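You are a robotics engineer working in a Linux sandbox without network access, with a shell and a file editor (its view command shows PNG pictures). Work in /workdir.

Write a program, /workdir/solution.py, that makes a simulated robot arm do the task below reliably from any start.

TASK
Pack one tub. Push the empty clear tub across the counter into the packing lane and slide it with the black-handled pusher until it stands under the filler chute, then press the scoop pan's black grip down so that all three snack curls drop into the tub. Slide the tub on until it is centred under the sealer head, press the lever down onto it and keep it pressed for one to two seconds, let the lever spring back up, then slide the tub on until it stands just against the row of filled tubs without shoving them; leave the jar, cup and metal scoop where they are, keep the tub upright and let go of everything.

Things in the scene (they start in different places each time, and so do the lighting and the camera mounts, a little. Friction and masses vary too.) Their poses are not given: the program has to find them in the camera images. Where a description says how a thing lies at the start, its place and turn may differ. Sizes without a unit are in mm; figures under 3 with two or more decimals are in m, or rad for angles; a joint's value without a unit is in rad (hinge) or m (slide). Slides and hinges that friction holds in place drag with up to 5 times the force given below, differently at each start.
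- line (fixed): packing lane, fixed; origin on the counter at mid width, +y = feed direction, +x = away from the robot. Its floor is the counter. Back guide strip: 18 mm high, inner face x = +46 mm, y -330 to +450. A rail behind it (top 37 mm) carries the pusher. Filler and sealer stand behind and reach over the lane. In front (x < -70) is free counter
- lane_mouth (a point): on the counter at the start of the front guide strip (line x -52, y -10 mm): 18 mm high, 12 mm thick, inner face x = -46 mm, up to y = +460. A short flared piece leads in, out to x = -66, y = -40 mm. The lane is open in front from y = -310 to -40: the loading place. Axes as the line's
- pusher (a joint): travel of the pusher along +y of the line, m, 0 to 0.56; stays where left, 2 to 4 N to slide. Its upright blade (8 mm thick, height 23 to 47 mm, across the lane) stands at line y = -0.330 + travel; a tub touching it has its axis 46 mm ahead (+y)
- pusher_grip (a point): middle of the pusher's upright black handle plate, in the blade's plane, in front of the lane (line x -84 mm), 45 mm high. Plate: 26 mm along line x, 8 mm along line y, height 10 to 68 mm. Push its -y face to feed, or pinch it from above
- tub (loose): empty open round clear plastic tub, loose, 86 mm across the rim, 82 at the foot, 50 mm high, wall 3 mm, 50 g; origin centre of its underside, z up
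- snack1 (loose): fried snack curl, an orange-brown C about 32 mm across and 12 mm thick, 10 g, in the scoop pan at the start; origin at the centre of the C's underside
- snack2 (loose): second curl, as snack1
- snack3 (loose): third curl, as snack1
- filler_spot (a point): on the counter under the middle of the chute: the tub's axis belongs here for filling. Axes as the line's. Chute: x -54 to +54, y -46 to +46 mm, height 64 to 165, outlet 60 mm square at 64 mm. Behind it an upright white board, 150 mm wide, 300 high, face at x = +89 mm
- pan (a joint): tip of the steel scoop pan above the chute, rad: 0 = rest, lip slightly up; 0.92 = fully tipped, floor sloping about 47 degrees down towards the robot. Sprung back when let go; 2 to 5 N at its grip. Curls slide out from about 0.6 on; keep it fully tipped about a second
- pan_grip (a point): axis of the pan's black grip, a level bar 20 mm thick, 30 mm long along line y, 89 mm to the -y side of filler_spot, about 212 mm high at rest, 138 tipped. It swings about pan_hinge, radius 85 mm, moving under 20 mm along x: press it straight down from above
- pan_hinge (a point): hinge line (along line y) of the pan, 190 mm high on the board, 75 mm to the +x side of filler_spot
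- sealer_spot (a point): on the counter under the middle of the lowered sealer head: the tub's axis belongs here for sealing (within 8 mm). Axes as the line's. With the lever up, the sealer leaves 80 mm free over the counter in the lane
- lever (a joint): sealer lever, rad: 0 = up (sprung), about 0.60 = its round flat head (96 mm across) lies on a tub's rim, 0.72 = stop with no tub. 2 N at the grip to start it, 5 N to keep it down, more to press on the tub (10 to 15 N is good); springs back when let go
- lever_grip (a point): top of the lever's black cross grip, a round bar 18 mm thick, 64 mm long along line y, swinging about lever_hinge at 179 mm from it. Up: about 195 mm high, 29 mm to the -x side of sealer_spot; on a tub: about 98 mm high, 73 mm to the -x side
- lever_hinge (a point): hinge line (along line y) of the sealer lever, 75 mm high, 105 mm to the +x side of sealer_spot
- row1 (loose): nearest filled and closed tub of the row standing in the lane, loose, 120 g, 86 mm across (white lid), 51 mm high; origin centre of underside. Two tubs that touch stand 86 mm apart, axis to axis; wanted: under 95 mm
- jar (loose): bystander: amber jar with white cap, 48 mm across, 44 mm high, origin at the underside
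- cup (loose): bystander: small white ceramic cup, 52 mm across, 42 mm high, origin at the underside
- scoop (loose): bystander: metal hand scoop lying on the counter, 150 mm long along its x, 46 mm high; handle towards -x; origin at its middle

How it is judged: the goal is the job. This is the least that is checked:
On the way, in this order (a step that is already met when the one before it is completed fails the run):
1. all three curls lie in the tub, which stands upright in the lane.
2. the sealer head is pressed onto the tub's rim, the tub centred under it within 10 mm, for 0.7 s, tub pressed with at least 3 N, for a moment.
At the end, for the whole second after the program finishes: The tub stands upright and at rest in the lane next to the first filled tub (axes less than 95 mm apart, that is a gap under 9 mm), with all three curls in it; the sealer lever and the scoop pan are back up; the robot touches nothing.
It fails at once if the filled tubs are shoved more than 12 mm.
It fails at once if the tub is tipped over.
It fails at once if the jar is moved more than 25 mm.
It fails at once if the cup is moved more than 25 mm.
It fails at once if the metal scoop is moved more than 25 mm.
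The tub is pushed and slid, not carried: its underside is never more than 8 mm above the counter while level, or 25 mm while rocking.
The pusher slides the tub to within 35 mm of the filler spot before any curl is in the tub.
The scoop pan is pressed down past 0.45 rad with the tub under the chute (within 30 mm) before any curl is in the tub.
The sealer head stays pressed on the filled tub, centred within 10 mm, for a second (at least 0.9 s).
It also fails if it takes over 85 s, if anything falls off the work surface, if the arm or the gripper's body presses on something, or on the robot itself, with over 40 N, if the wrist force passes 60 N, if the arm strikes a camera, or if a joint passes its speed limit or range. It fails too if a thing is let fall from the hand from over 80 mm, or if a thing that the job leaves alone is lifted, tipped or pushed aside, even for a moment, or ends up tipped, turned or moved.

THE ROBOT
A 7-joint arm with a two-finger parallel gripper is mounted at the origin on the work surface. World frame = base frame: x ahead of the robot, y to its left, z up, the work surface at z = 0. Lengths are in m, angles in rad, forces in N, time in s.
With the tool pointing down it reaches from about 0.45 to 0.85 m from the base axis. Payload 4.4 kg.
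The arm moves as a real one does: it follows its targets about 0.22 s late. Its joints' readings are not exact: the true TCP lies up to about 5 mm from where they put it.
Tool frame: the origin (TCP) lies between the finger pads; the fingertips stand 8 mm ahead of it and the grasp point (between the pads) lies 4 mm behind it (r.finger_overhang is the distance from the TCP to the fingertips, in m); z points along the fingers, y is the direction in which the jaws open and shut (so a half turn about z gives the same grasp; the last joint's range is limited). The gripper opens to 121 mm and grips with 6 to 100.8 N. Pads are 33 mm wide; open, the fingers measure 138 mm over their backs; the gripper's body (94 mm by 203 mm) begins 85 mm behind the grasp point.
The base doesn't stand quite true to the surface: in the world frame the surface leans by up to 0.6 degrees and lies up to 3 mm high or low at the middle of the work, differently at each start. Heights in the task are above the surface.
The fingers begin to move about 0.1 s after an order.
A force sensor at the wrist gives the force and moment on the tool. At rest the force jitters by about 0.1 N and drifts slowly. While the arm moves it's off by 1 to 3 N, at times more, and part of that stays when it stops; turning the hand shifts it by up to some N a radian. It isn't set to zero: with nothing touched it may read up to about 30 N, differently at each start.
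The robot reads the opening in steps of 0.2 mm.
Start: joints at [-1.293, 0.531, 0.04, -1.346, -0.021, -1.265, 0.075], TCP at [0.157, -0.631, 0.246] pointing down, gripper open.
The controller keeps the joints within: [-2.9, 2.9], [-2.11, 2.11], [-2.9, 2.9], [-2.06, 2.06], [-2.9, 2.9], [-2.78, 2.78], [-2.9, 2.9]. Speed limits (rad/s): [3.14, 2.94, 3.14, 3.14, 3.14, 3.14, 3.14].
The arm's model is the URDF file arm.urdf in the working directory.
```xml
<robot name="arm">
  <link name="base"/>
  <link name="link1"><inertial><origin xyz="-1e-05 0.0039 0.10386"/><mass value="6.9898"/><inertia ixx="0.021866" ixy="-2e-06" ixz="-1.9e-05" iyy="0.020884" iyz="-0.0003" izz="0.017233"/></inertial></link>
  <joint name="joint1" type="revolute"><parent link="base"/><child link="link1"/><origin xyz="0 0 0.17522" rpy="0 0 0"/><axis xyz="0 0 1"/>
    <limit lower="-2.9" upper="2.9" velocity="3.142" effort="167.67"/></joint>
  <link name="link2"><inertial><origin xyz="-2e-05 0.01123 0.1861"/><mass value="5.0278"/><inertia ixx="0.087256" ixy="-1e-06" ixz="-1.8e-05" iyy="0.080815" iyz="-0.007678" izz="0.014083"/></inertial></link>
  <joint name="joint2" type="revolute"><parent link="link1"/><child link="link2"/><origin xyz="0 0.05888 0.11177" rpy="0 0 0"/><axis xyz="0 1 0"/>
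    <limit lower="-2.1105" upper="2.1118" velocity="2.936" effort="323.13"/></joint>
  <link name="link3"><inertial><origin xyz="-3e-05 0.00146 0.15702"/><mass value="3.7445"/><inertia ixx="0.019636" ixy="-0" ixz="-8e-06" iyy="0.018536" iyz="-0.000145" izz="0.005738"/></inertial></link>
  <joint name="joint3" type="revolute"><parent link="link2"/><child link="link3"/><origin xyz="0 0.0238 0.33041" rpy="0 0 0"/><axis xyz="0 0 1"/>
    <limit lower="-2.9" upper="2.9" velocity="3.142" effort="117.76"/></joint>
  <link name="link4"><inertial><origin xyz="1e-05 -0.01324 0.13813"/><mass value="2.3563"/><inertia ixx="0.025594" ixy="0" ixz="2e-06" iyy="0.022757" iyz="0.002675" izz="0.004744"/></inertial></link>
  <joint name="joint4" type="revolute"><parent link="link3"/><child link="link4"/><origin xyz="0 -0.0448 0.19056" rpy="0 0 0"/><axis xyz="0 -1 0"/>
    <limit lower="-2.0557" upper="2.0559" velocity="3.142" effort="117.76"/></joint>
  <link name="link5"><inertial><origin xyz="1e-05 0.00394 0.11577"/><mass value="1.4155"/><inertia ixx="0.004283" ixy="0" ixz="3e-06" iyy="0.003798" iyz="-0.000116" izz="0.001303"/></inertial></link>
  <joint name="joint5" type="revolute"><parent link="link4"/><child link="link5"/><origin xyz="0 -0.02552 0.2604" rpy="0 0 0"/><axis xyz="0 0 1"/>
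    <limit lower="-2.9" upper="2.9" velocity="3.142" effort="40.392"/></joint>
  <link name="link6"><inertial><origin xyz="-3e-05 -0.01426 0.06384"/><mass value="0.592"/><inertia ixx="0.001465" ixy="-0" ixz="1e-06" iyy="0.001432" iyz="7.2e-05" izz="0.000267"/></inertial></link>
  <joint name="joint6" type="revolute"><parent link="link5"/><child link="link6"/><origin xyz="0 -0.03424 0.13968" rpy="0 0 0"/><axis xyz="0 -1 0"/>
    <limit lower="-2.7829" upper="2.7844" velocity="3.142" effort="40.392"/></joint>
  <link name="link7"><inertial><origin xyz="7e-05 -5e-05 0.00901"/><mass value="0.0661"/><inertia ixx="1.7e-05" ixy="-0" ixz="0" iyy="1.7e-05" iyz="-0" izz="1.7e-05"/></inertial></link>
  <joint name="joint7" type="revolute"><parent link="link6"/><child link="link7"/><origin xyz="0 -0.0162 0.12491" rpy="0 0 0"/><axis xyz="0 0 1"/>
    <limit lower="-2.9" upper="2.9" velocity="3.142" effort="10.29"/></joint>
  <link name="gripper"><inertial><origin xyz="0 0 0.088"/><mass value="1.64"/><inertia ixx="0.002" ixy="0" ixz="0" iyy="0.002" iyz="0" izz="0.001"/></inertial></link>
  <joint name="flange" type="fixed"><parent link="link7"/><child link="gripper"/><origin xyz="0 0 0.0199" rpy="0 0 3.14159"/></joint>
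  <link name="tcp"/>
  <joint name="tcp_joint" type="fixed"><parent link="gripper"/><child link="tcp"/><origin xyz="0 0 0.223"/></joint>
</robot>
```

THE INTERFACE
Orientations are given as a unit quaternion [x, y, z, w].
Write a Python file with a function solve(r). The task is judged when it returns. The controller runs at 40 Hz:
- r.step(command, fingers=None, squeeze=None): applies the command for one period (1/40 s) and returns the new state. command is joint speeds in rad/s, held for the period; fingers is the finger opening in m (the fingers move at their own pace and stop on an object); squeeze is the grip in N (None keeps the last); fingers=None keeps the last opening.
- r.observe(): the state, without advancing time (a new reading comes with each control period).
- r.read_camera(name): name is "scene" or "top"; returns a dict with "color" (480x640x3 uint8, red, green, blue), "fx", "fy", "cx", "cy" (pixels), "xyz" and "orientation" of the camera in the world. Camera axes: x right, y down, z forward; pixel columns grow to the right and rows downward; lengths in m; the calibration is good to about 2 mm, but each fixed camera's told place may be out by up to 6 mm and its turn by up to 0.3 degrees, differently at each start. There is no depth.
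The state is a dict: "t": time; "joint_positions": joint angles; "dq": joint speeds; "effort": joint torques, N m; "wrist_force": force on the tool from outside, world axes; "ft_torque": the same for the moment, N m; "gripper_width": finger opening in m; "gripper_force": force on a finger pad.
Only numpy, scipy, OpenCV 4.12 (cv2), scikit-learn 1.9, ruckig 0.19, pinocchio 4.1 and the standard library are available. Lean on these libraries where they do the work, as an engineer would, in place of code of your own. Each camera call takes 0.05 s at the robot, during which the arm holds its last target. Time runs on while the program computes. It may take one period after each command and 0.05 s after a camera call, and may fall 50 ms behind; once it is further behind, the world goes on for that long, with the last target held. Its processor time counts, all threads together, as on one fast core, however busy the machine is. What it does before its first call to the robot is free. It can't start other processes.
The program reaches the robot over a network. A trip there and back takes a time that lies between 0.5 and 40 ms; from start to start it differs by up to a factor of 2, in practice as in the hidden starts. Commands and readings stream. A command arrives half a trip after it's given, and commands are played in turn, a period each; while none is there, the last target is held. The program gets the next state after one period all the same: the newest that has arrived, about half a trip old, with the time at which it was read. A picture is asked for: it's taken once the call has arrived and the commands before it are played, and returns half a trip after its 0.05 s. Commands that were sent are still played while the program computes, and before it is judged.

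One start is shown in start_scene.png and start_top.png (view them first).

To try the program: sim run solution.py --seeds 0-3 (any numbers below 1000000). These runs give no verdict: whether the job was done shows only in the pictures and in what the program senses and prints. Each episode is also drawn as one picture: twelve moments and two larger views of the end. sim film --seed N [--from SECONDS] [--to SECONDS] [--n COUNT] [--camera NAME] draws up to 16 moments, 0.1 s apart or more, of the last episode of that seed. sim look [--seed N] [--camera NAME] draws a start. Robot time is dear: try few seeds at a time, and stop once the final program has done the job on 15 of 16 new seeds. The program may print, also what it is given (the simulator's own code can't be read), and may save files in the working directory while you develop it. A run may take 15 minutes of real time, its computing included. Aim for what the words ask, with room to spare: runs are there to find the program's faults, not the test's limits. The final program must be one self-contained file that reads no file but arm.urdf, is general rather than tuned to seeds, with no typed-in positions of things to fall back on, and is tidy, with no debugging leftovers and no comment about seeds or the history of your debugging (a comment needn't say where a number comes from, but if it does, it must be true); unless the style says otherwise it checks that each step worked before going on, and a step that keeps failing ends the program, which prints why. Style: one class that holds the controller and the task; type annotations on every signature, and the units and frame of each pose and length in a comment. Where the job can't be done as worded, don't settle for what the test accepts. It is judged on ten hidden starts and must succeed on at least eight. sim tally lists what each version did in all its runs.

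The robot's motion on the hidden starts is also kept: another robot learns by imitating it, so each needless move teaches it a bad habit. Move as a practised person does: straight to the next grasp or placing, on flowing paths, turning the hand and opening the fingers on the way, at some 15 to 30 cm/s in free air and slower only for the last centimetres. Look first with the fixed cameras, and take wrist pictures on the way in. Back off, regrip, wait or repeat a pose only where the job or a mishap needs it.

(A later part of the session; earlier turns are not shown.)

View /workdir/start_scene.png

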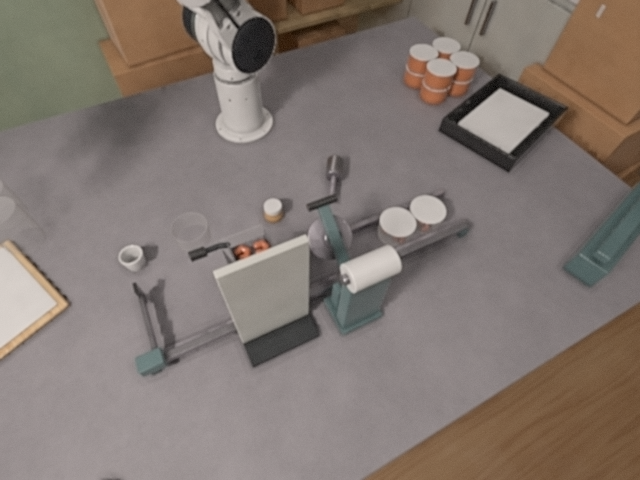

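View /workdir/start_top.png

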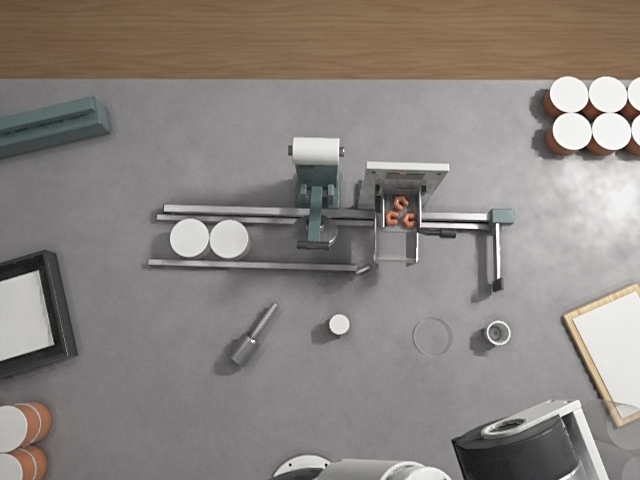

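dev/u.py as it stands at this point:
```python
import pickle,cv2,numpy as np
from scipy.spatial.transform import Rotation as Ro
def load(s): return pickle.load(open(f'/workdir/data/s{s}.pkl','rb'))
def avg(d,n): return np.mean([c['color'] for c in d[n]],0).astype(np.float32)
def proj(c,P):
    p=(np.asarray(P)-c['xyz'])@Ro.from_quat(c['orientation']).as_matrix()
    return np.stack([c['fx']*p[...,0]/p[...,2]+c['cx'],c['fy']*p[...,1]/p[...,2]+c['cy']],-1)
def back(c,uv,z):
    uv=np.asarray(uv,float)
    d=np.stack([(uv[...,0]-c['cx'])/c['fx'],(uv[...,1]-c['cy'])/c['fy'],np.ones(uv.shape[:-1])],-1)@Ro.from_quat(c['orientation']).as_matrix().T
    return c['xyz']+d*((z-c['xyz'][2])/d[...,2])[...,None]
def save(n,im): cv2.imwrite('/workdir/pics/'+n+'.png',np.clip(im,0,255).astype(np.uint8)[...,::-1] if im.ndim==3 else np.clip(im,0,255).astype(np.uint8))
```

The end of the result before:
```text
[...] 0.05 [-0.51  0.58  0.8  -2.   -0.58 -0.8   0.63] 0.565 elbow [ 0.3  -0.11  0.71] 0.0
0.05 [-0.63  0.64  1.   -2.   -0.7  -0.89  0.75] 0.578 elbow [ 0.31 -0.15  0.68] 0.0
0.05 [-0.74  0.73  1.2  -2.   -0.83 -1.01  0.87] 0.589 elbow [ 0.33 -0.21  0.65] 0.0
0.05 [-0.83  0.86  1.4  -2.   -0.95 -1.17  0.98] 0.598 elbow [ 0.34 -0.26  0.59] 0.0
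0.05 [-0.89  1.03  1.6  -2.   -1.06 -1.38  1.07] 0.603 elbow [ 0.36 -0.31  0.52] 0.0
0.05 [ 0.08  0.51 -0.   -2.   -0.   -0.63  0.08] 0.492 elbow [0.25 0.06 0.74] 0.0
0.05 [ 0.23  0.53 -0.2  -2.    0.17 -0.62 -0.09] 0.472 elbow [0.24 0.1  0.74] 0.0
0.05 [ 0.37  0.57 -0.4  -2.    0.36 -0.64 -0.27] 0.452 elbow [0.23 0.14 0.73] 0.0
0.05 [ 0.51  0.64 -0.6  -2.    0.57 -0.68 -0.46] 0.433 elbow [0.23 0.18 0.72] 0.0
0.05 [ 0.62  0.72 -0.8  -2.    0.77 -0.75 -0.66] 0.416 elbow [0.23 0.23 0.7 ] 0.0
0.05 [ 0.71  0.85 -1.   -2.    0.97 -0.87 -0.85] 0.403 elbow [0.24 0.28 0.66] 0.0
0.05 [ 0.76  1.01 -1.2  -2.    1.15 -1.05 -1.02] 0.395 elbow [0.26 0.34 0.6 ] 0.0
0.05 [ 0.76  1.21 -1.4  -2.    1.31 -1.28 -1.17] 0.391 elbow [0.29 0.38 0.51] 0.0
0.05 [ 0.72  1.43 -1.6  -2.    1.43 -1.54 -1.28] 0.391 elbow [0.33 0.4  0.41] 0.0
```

```bash
cd /workdir/dev; cat > c1.py <<'E'
from u import *
def plan(c,im,z,xr=(0.2,0.9),yr=(-0.5,0.55),res=0.002,fr=(0,0,0)):
    x,y=np.meshgrid(np.arange(*xr,res),np.arange(*yr,res),indexing='ij')
    cs,sn=np.cos(fr[2]),np.sin(fr[2])
    P=np.stack([fr[0]+cs*x-sn*y,fr[1]+sn*x+cs*y,0*x+z],-1)
    uv=proj(c,P).astype(np.float32)
    return cv2.remap(im,uv[...,0],uv[...,1],cv2.INTER_CUBIC)
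if __name__=='__main__':
  o=[];o2=[]
  for s in range(24):
    d=load(s);c=d['top'][0];p=plan(c,avg(d,'top'),0.05)[::-1,::-1]
    teal=(p[...,1]+p[...,2]-2*p[...,0])/(p.sum(-1)+30)
    o.append(p);o2.append(teal*900+60)
  save('z',np.vstack([np.hstack(o[i:i+4]) for i in range(0,24,4)]))
  save('z2',np.vstack([np.hstack(o2[i:i+4]) for i in range(0,24,4)]))
E
python3 c1.py
```

View /workdir/pics/z.png

View /workdir/pics/z2.png

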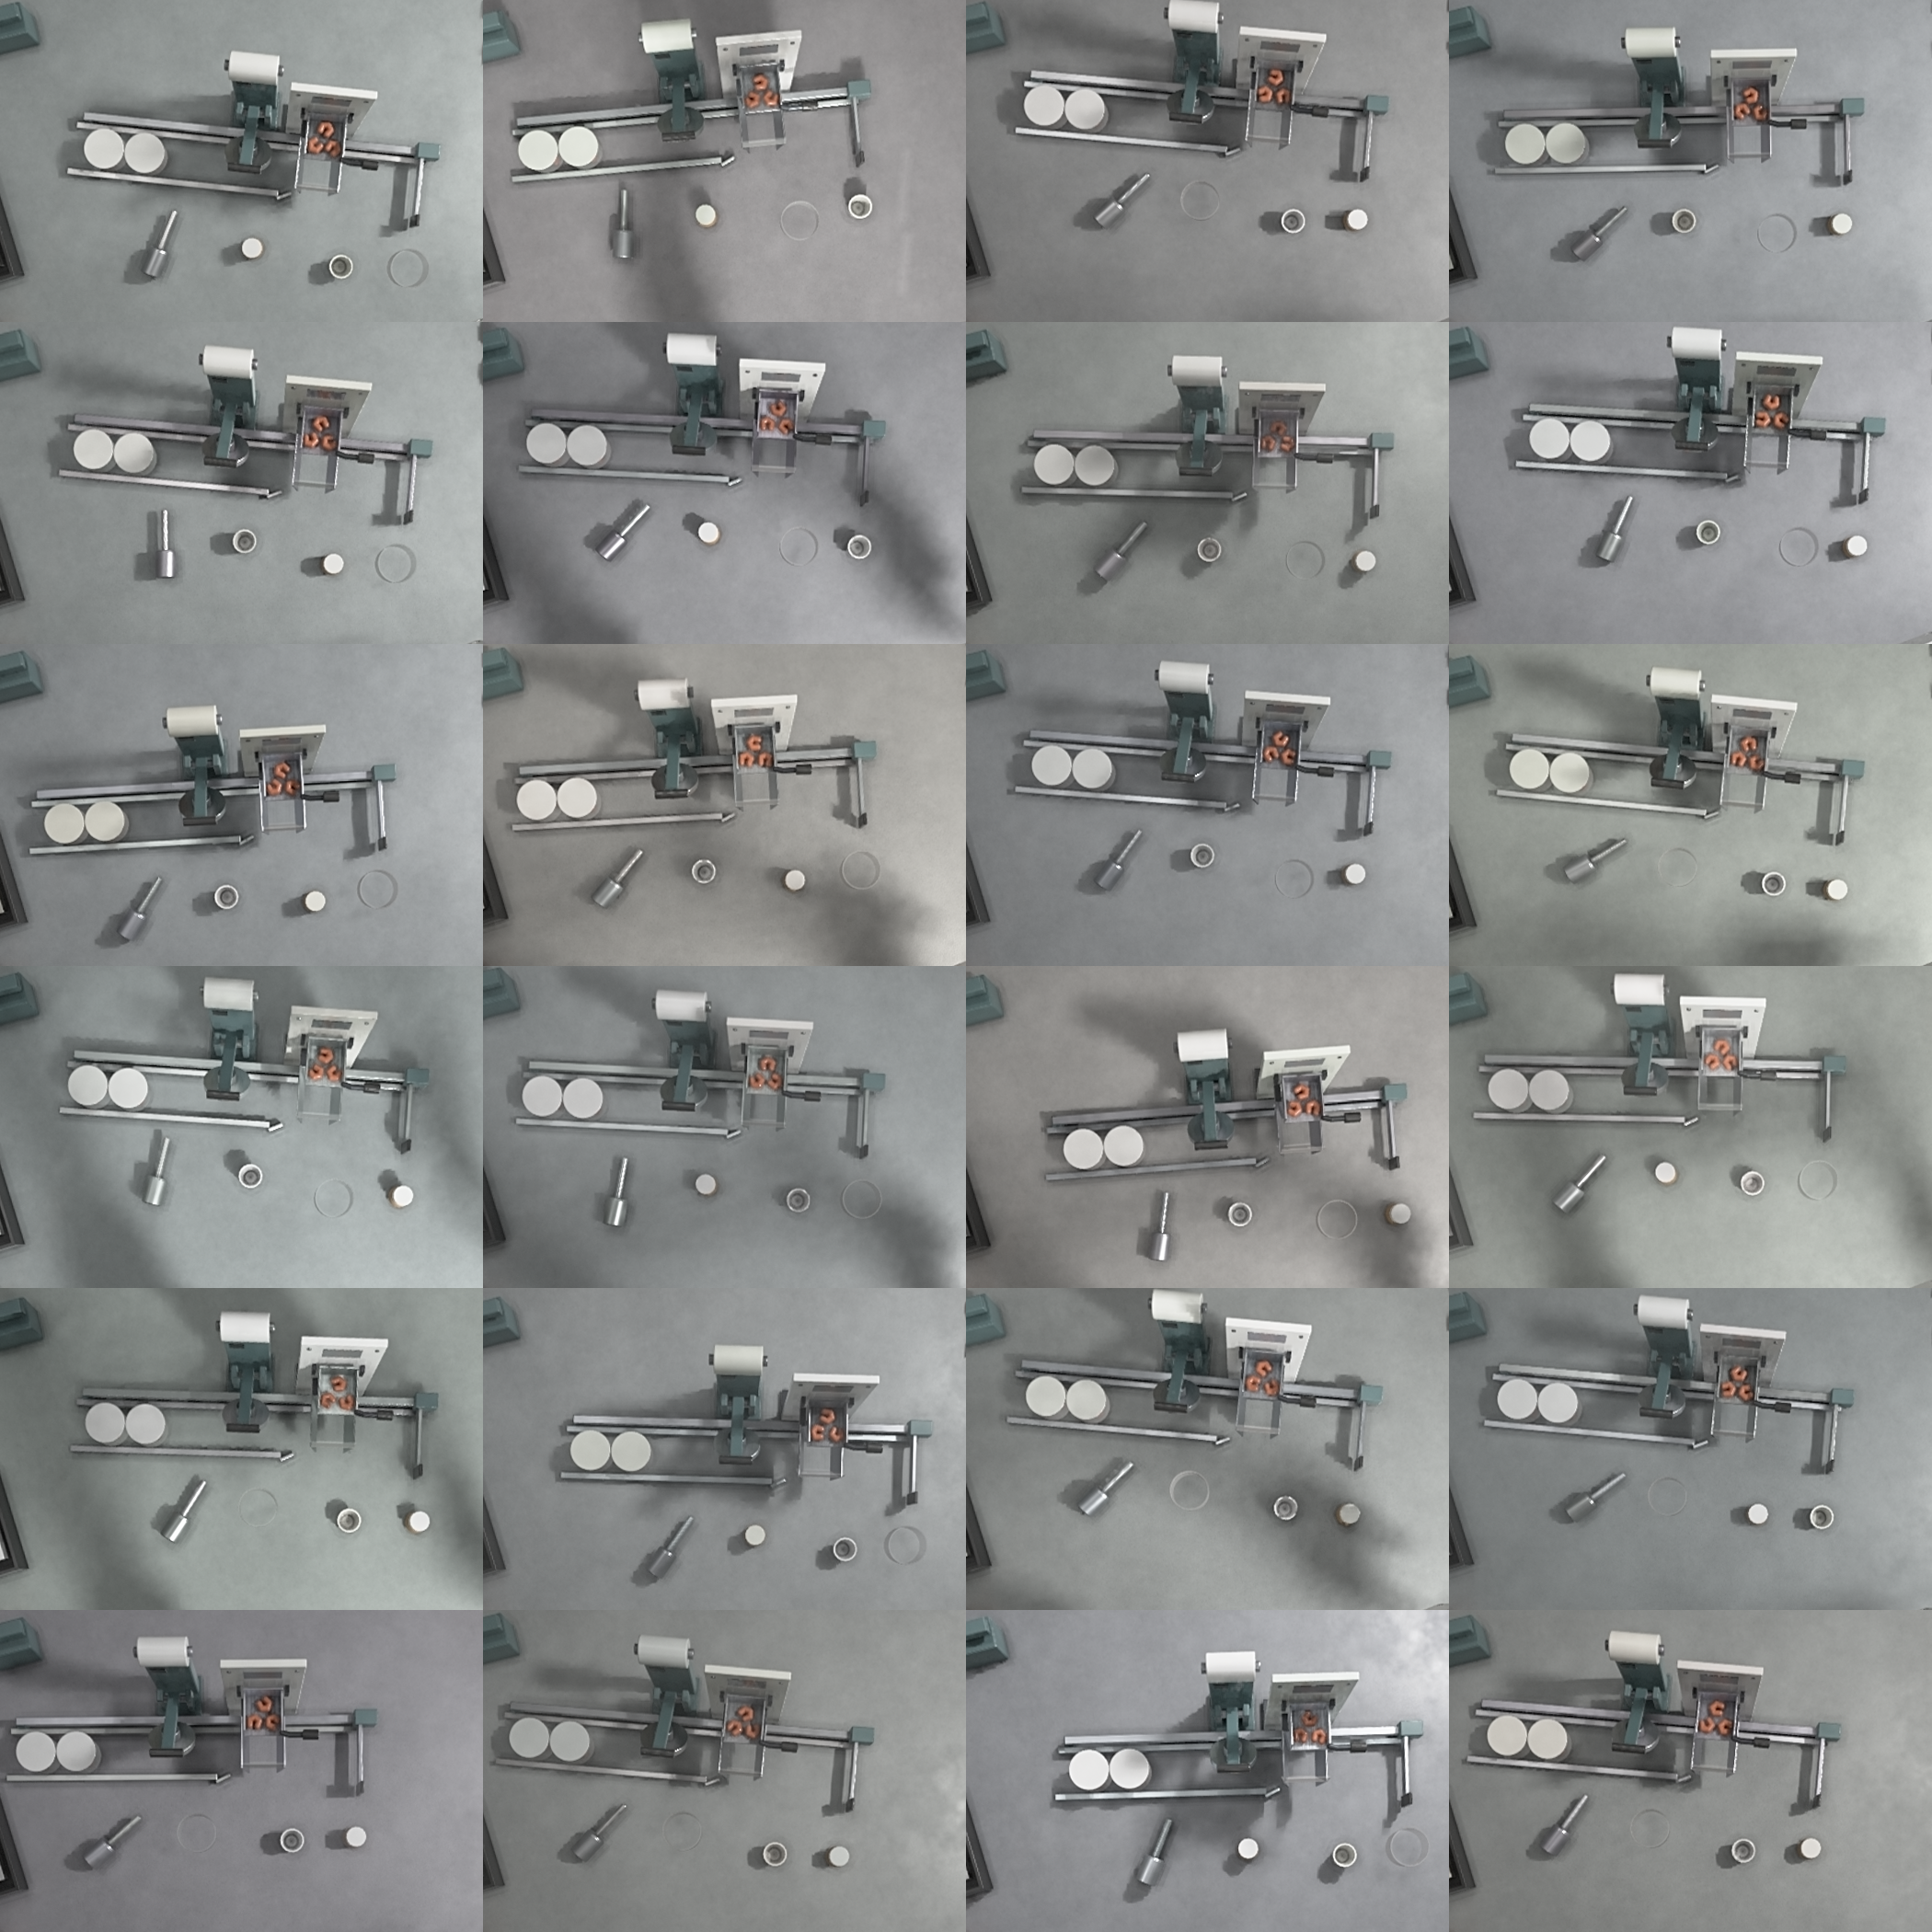

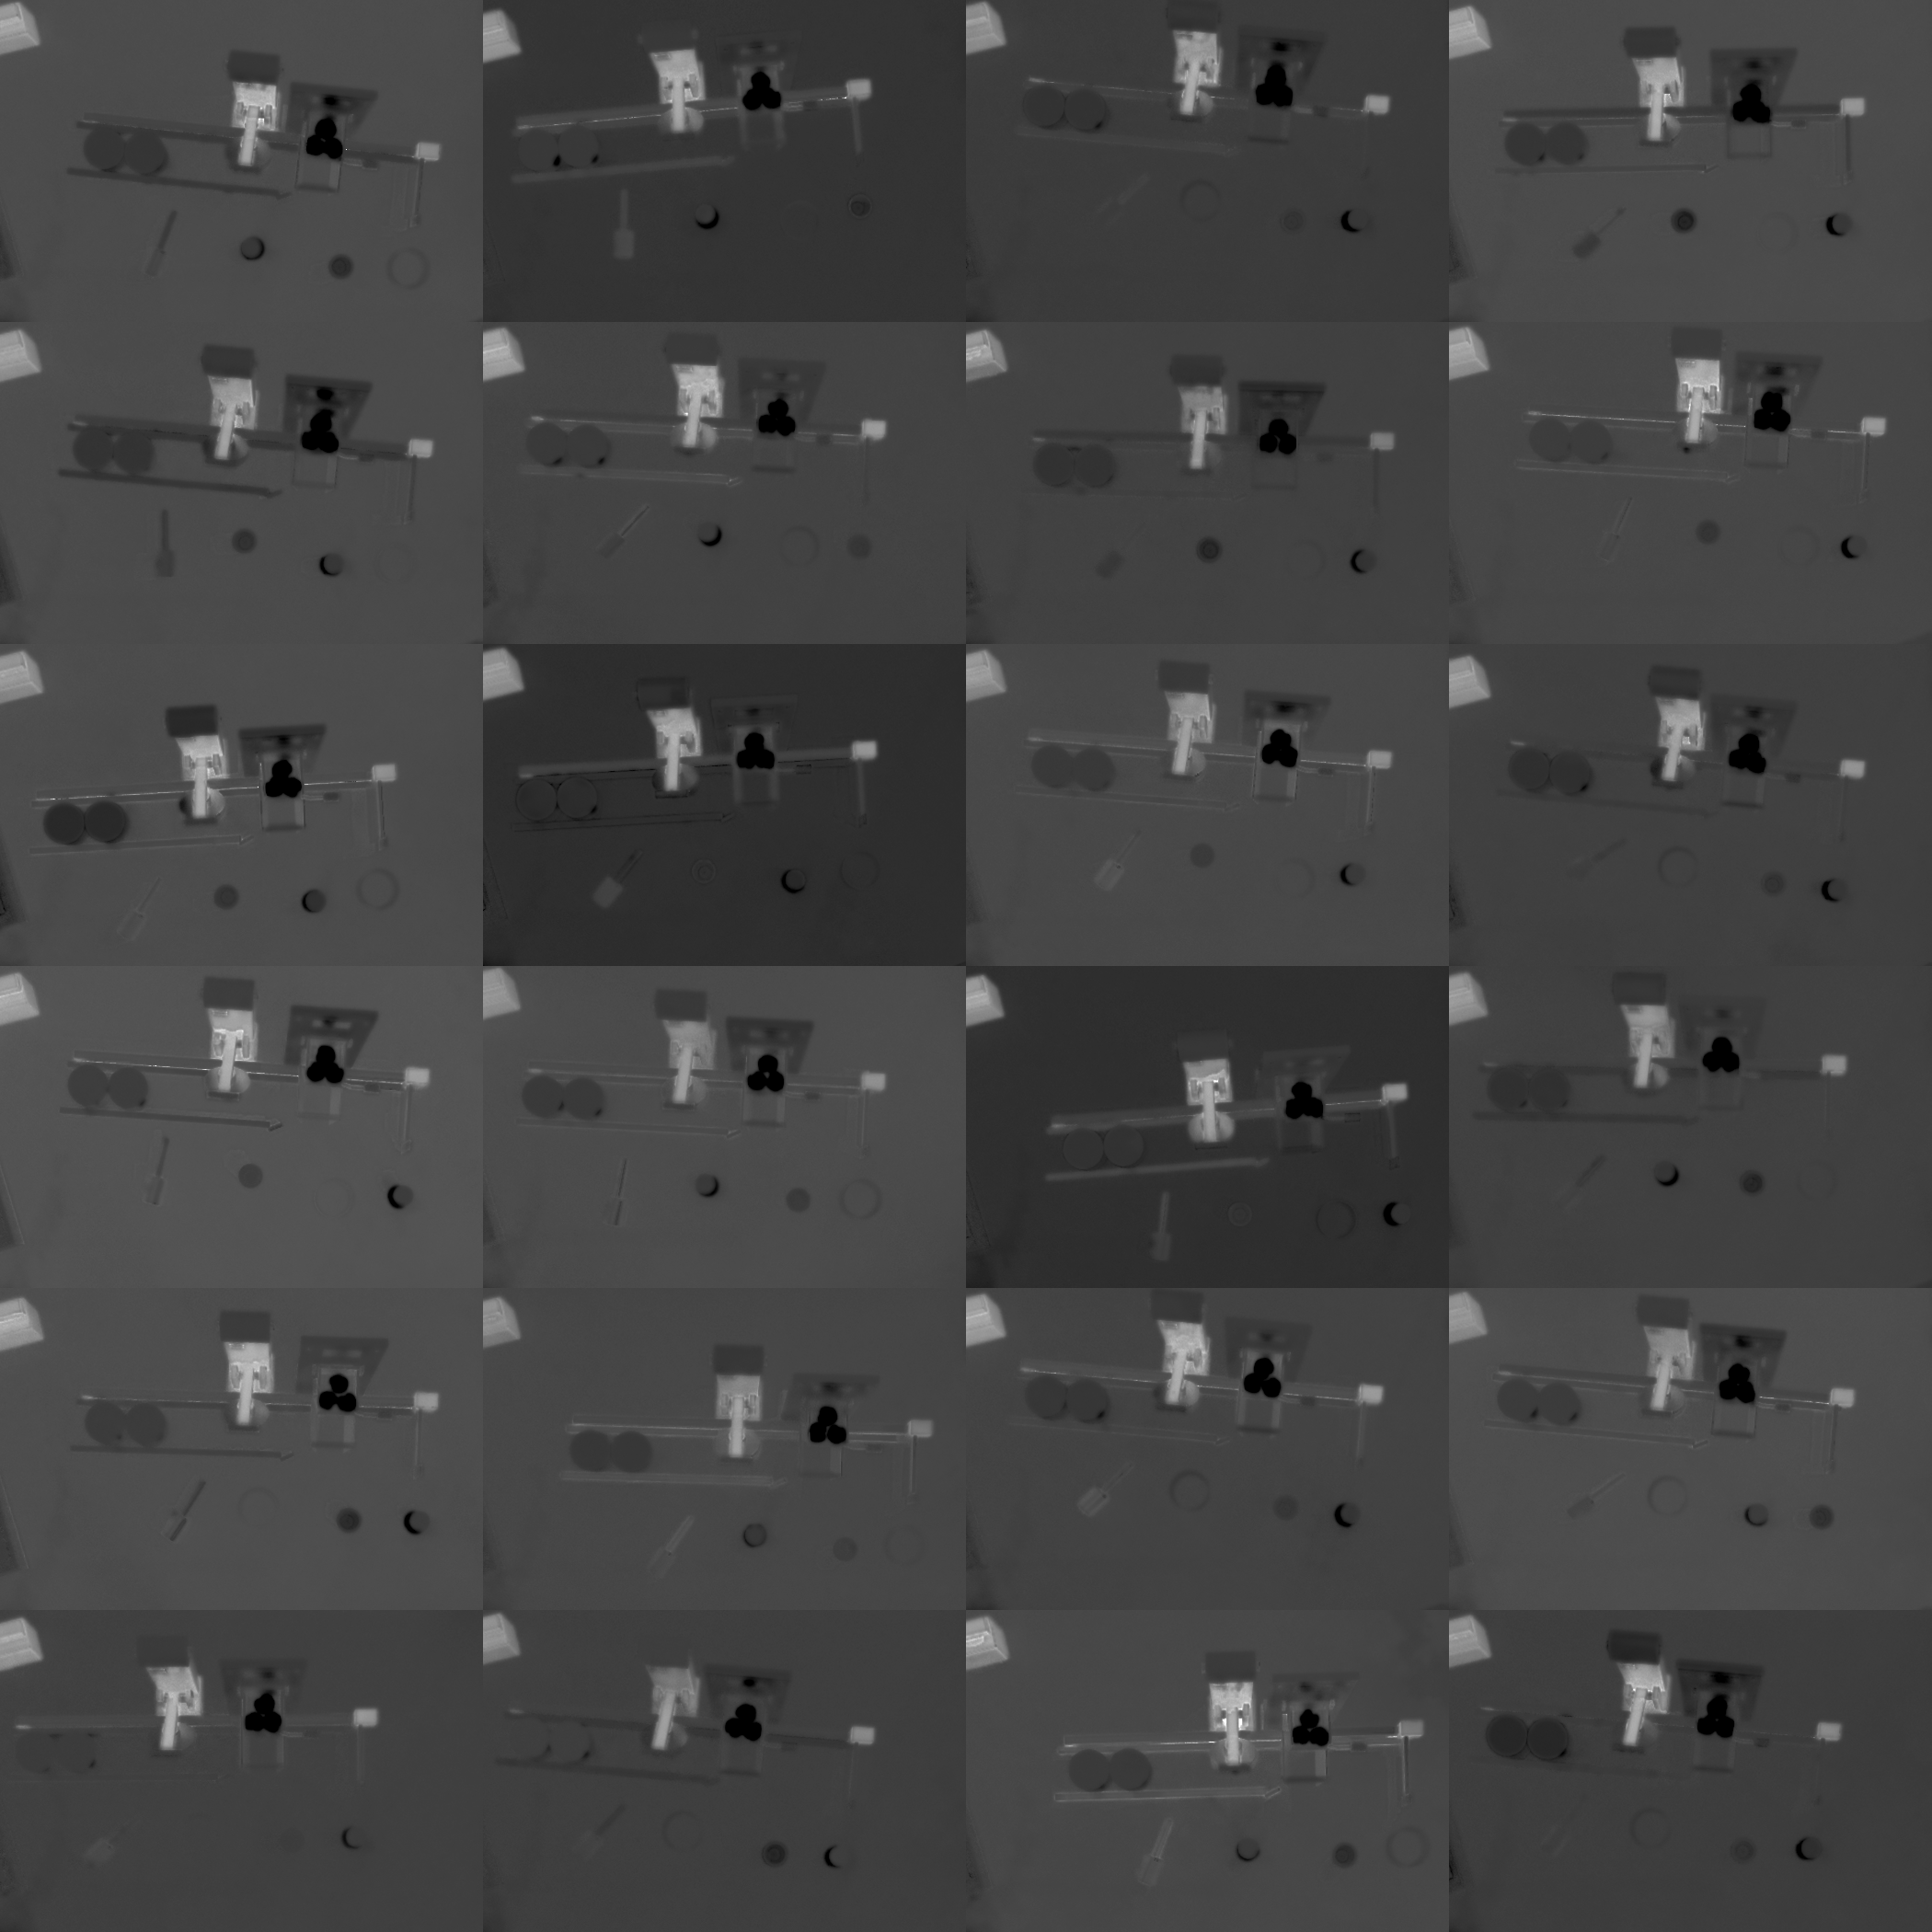

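```bash
cd /workdir/dev; cat > c2.py <<'E'
from u import *
from c1 import plan
def ringk(r,w=0.8):
    n=int(r+4);i,j=np.mgrid[-n:n+1,-n:n+1].astype(np.float32);d=np.hypot(i,j)+1e-6
    k=np.exp(-0.5*((d-r)/w)**2);return k/k.sum(),i/d,j/d
def coarse(d):
    c=d['top'][0];p=plan(c,avg(d,'top'),0.05);g=p.mean(-1)
    W=lambda ij:np.array([0.2,-0.5])+0.002*np.array(ij)
    gi,gj=np.gradient(cv2.GaussianBlur(g,(0,0),0.8));m=np.hypot(gi,gj)+4
    k,a,b=ringk(21.5);s=-cv2.filter2D(gi/m,-1,k*a)-cv2.filter2D(gj/m,-1,k*b)
    L=[];sc=[]
    for _ in range(3):
        ij=np.unravel_index(s.argmax(),s.shape);sc.append(s.max());L.append(W(ij));cv2.circle(s,(int(ij[1]),int(ij[0])),30,0,-1)
    teal=(p[...,1]+p[...,2]-2*p[...,0])/(p.sum(-1)+30);teal-=np.median(teal)
    n,lab,st,ce=cv2.connectedComponentsWithStats(cv2.morphologyEx((teal>0.05).astype(np.uint8),cv2.MORPH_OPEN,np.ones((7,7))))
    i=np.argmin(abs(st[:,4]-480));car=W(ce[i][::-1])
    v=(L[0]+L[1])/2-car;yaw=np.arctan2(-v[0],v[1])-np.arcsin(0.07/np.linalg.norm(v))
    R=np.array([[np.cos(yaw),-np.sin(yaw)],[np.sin(yaw),np.cos(yaw)]]);o=car-R@[0.07,-0.34]
    return (*o,yaw),sc,st[1:,4],[(l-o)@R for l in L[:2]]
if __name__=='__main__':
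  A=[]
  for s in range(24):
    d=load(s);fr,sc,ar,L=coarse(d);print(s,np.round(fr,3),np.round(sc,2),ar,np.round(L,3).ravel())
    A.append([plan(d[n][0],avg(d,n),z,(-0.12,0.12),(-0.4,0.5),0.0005,fr) for n,z in (('top',0.018),('top',0.05),('scene',0.05))])
  o=[]
  for im in np.mean(A,0):
    im=im*1.3
    im[::40,::4]=(255,0,0);im[::4,::100]=(255,0,0);o.append(im)
  save('z',np.vstack(o))
E
python3 c2.py
```

View /workdir/pics/z.png

```text
0 [ 0.537 -0.036 -0.109] [0.83 0.82 0.38] [2323  342 1768] [ 0.     0.362 -0.     0.272]
1 [0.605 0.065 0.09 ] [0.85 0.83 0.39] [3505  480 1641] [-0.     0.367  0.     0.279]
2 [ 0.635  0.001 -0.094] [0.82 0.81 0.48] [ 430 3066 1817] [ 0.     0.291 -0.     0.381]
3 [0.592 0.01  0.016] [0.83 0.77 0.39] [2328  415 1906] [-0.     0.374  0.     0.284]
4 [ 0.587 -0.022 -0.094] [0.84 0.8  0.39] [ 380 2126  126 1784] [-0.     0.369  0.     0.281]
5 [ 0.616  0.043 -0.057] [0.82 0.82 0.45] [3256  445 1894] [-0.001  0.37   0.001  0.28 ]
6 [ 0.579 -0.016 -0.029] [0.84 0.77 0.32] [1815  282   96 1652] [-0.     0.374  0.     0.286]
7 [ 0.624 -0.031 -0.061] [0.84 0.83 0.46] [3005  426 1812] [-0.     0.273  0.     0.362]
8 [0.529 0.049 0.058] [0.81 0.78 0.37] [2171  376  120 1914] [-0.     0.361  0.     0.271]
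9 [0.581 0.056 0.053] [0.84 0.83 0.39] [3062  480 1898] [-0.001  0.377  0.001  0.289]
10 [ 0.606 -0.004 -0.082] [0.81 0.81 0.39] [2185  411   92 1687] [ 0.     0.368 -0.     0.279]
11 [ 0.593  0.017 -0.1  ] [0.82 0.81 0.39] [2485  412   90 1857] [-0.     0.359  0.     0.271]
12 [ 0.613 -0.014 -0.072] [0.83 0.82 0.38] [2631  388 1601] [ 0.     0.285 -0.     0.373]
13 [ 0.596  0.042 -0.053] [0.83 0.82 0.38] [1707  362 1486] [-0.     0.379  0.     0.29 ]
14 [ 0.528 -0.048  0.076] [0.85 0.84 0.44] [3605  479 1710] [ 0.     0.343 -0.     0.255]
15 [ 0.623  0.053 -0.024] [0.82 0.79 0.4 ] [2577  426 1650] [-0.     0.367  0.     0.279]
16 [ 0.595 -0.036 -0.033] [0.82 0.8  0.37] [2863  370 1859] [ 0.     0.268 -0.     0.357]
17 [ 0.533 -0.062 -0.035] [0.83 0.82 0.34] [2056  110   64 1370] [-0.001  0.378  0.001  0.288]
18 [ 0.63   0.014 -0.093] [0.84 0.81 0.56] [ 448 3127 1807] [-0.     0.363  0.     0.275]
19 [ 0.624  0.039 -0.095] [0.82 0.82 0.39] [ 400 2014 1558] [-0.     0.363  0.     0.274]
20 [0.594 0.093 0.005] [0.81 0.8  0.38] [2827  415 1944] [ 0.     0.379 -0.     0.289]
21 [ 0.588  0.07  -0.09 ] [0.81 0.8  0.36] [2095  392 1544] [ 0.     0.38  -0.     0.292]
22 [ 0.56  -0.075  0.023] [0.87 0.83 0.36] [2798   84 1939] [ 0.     0.357 -0.     0.269]
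23 [ 0.595  0.069 -0.088] [0.83 0.82 0.38] [2838  389 1870] [-0.     0.266  0.     0.354]
```

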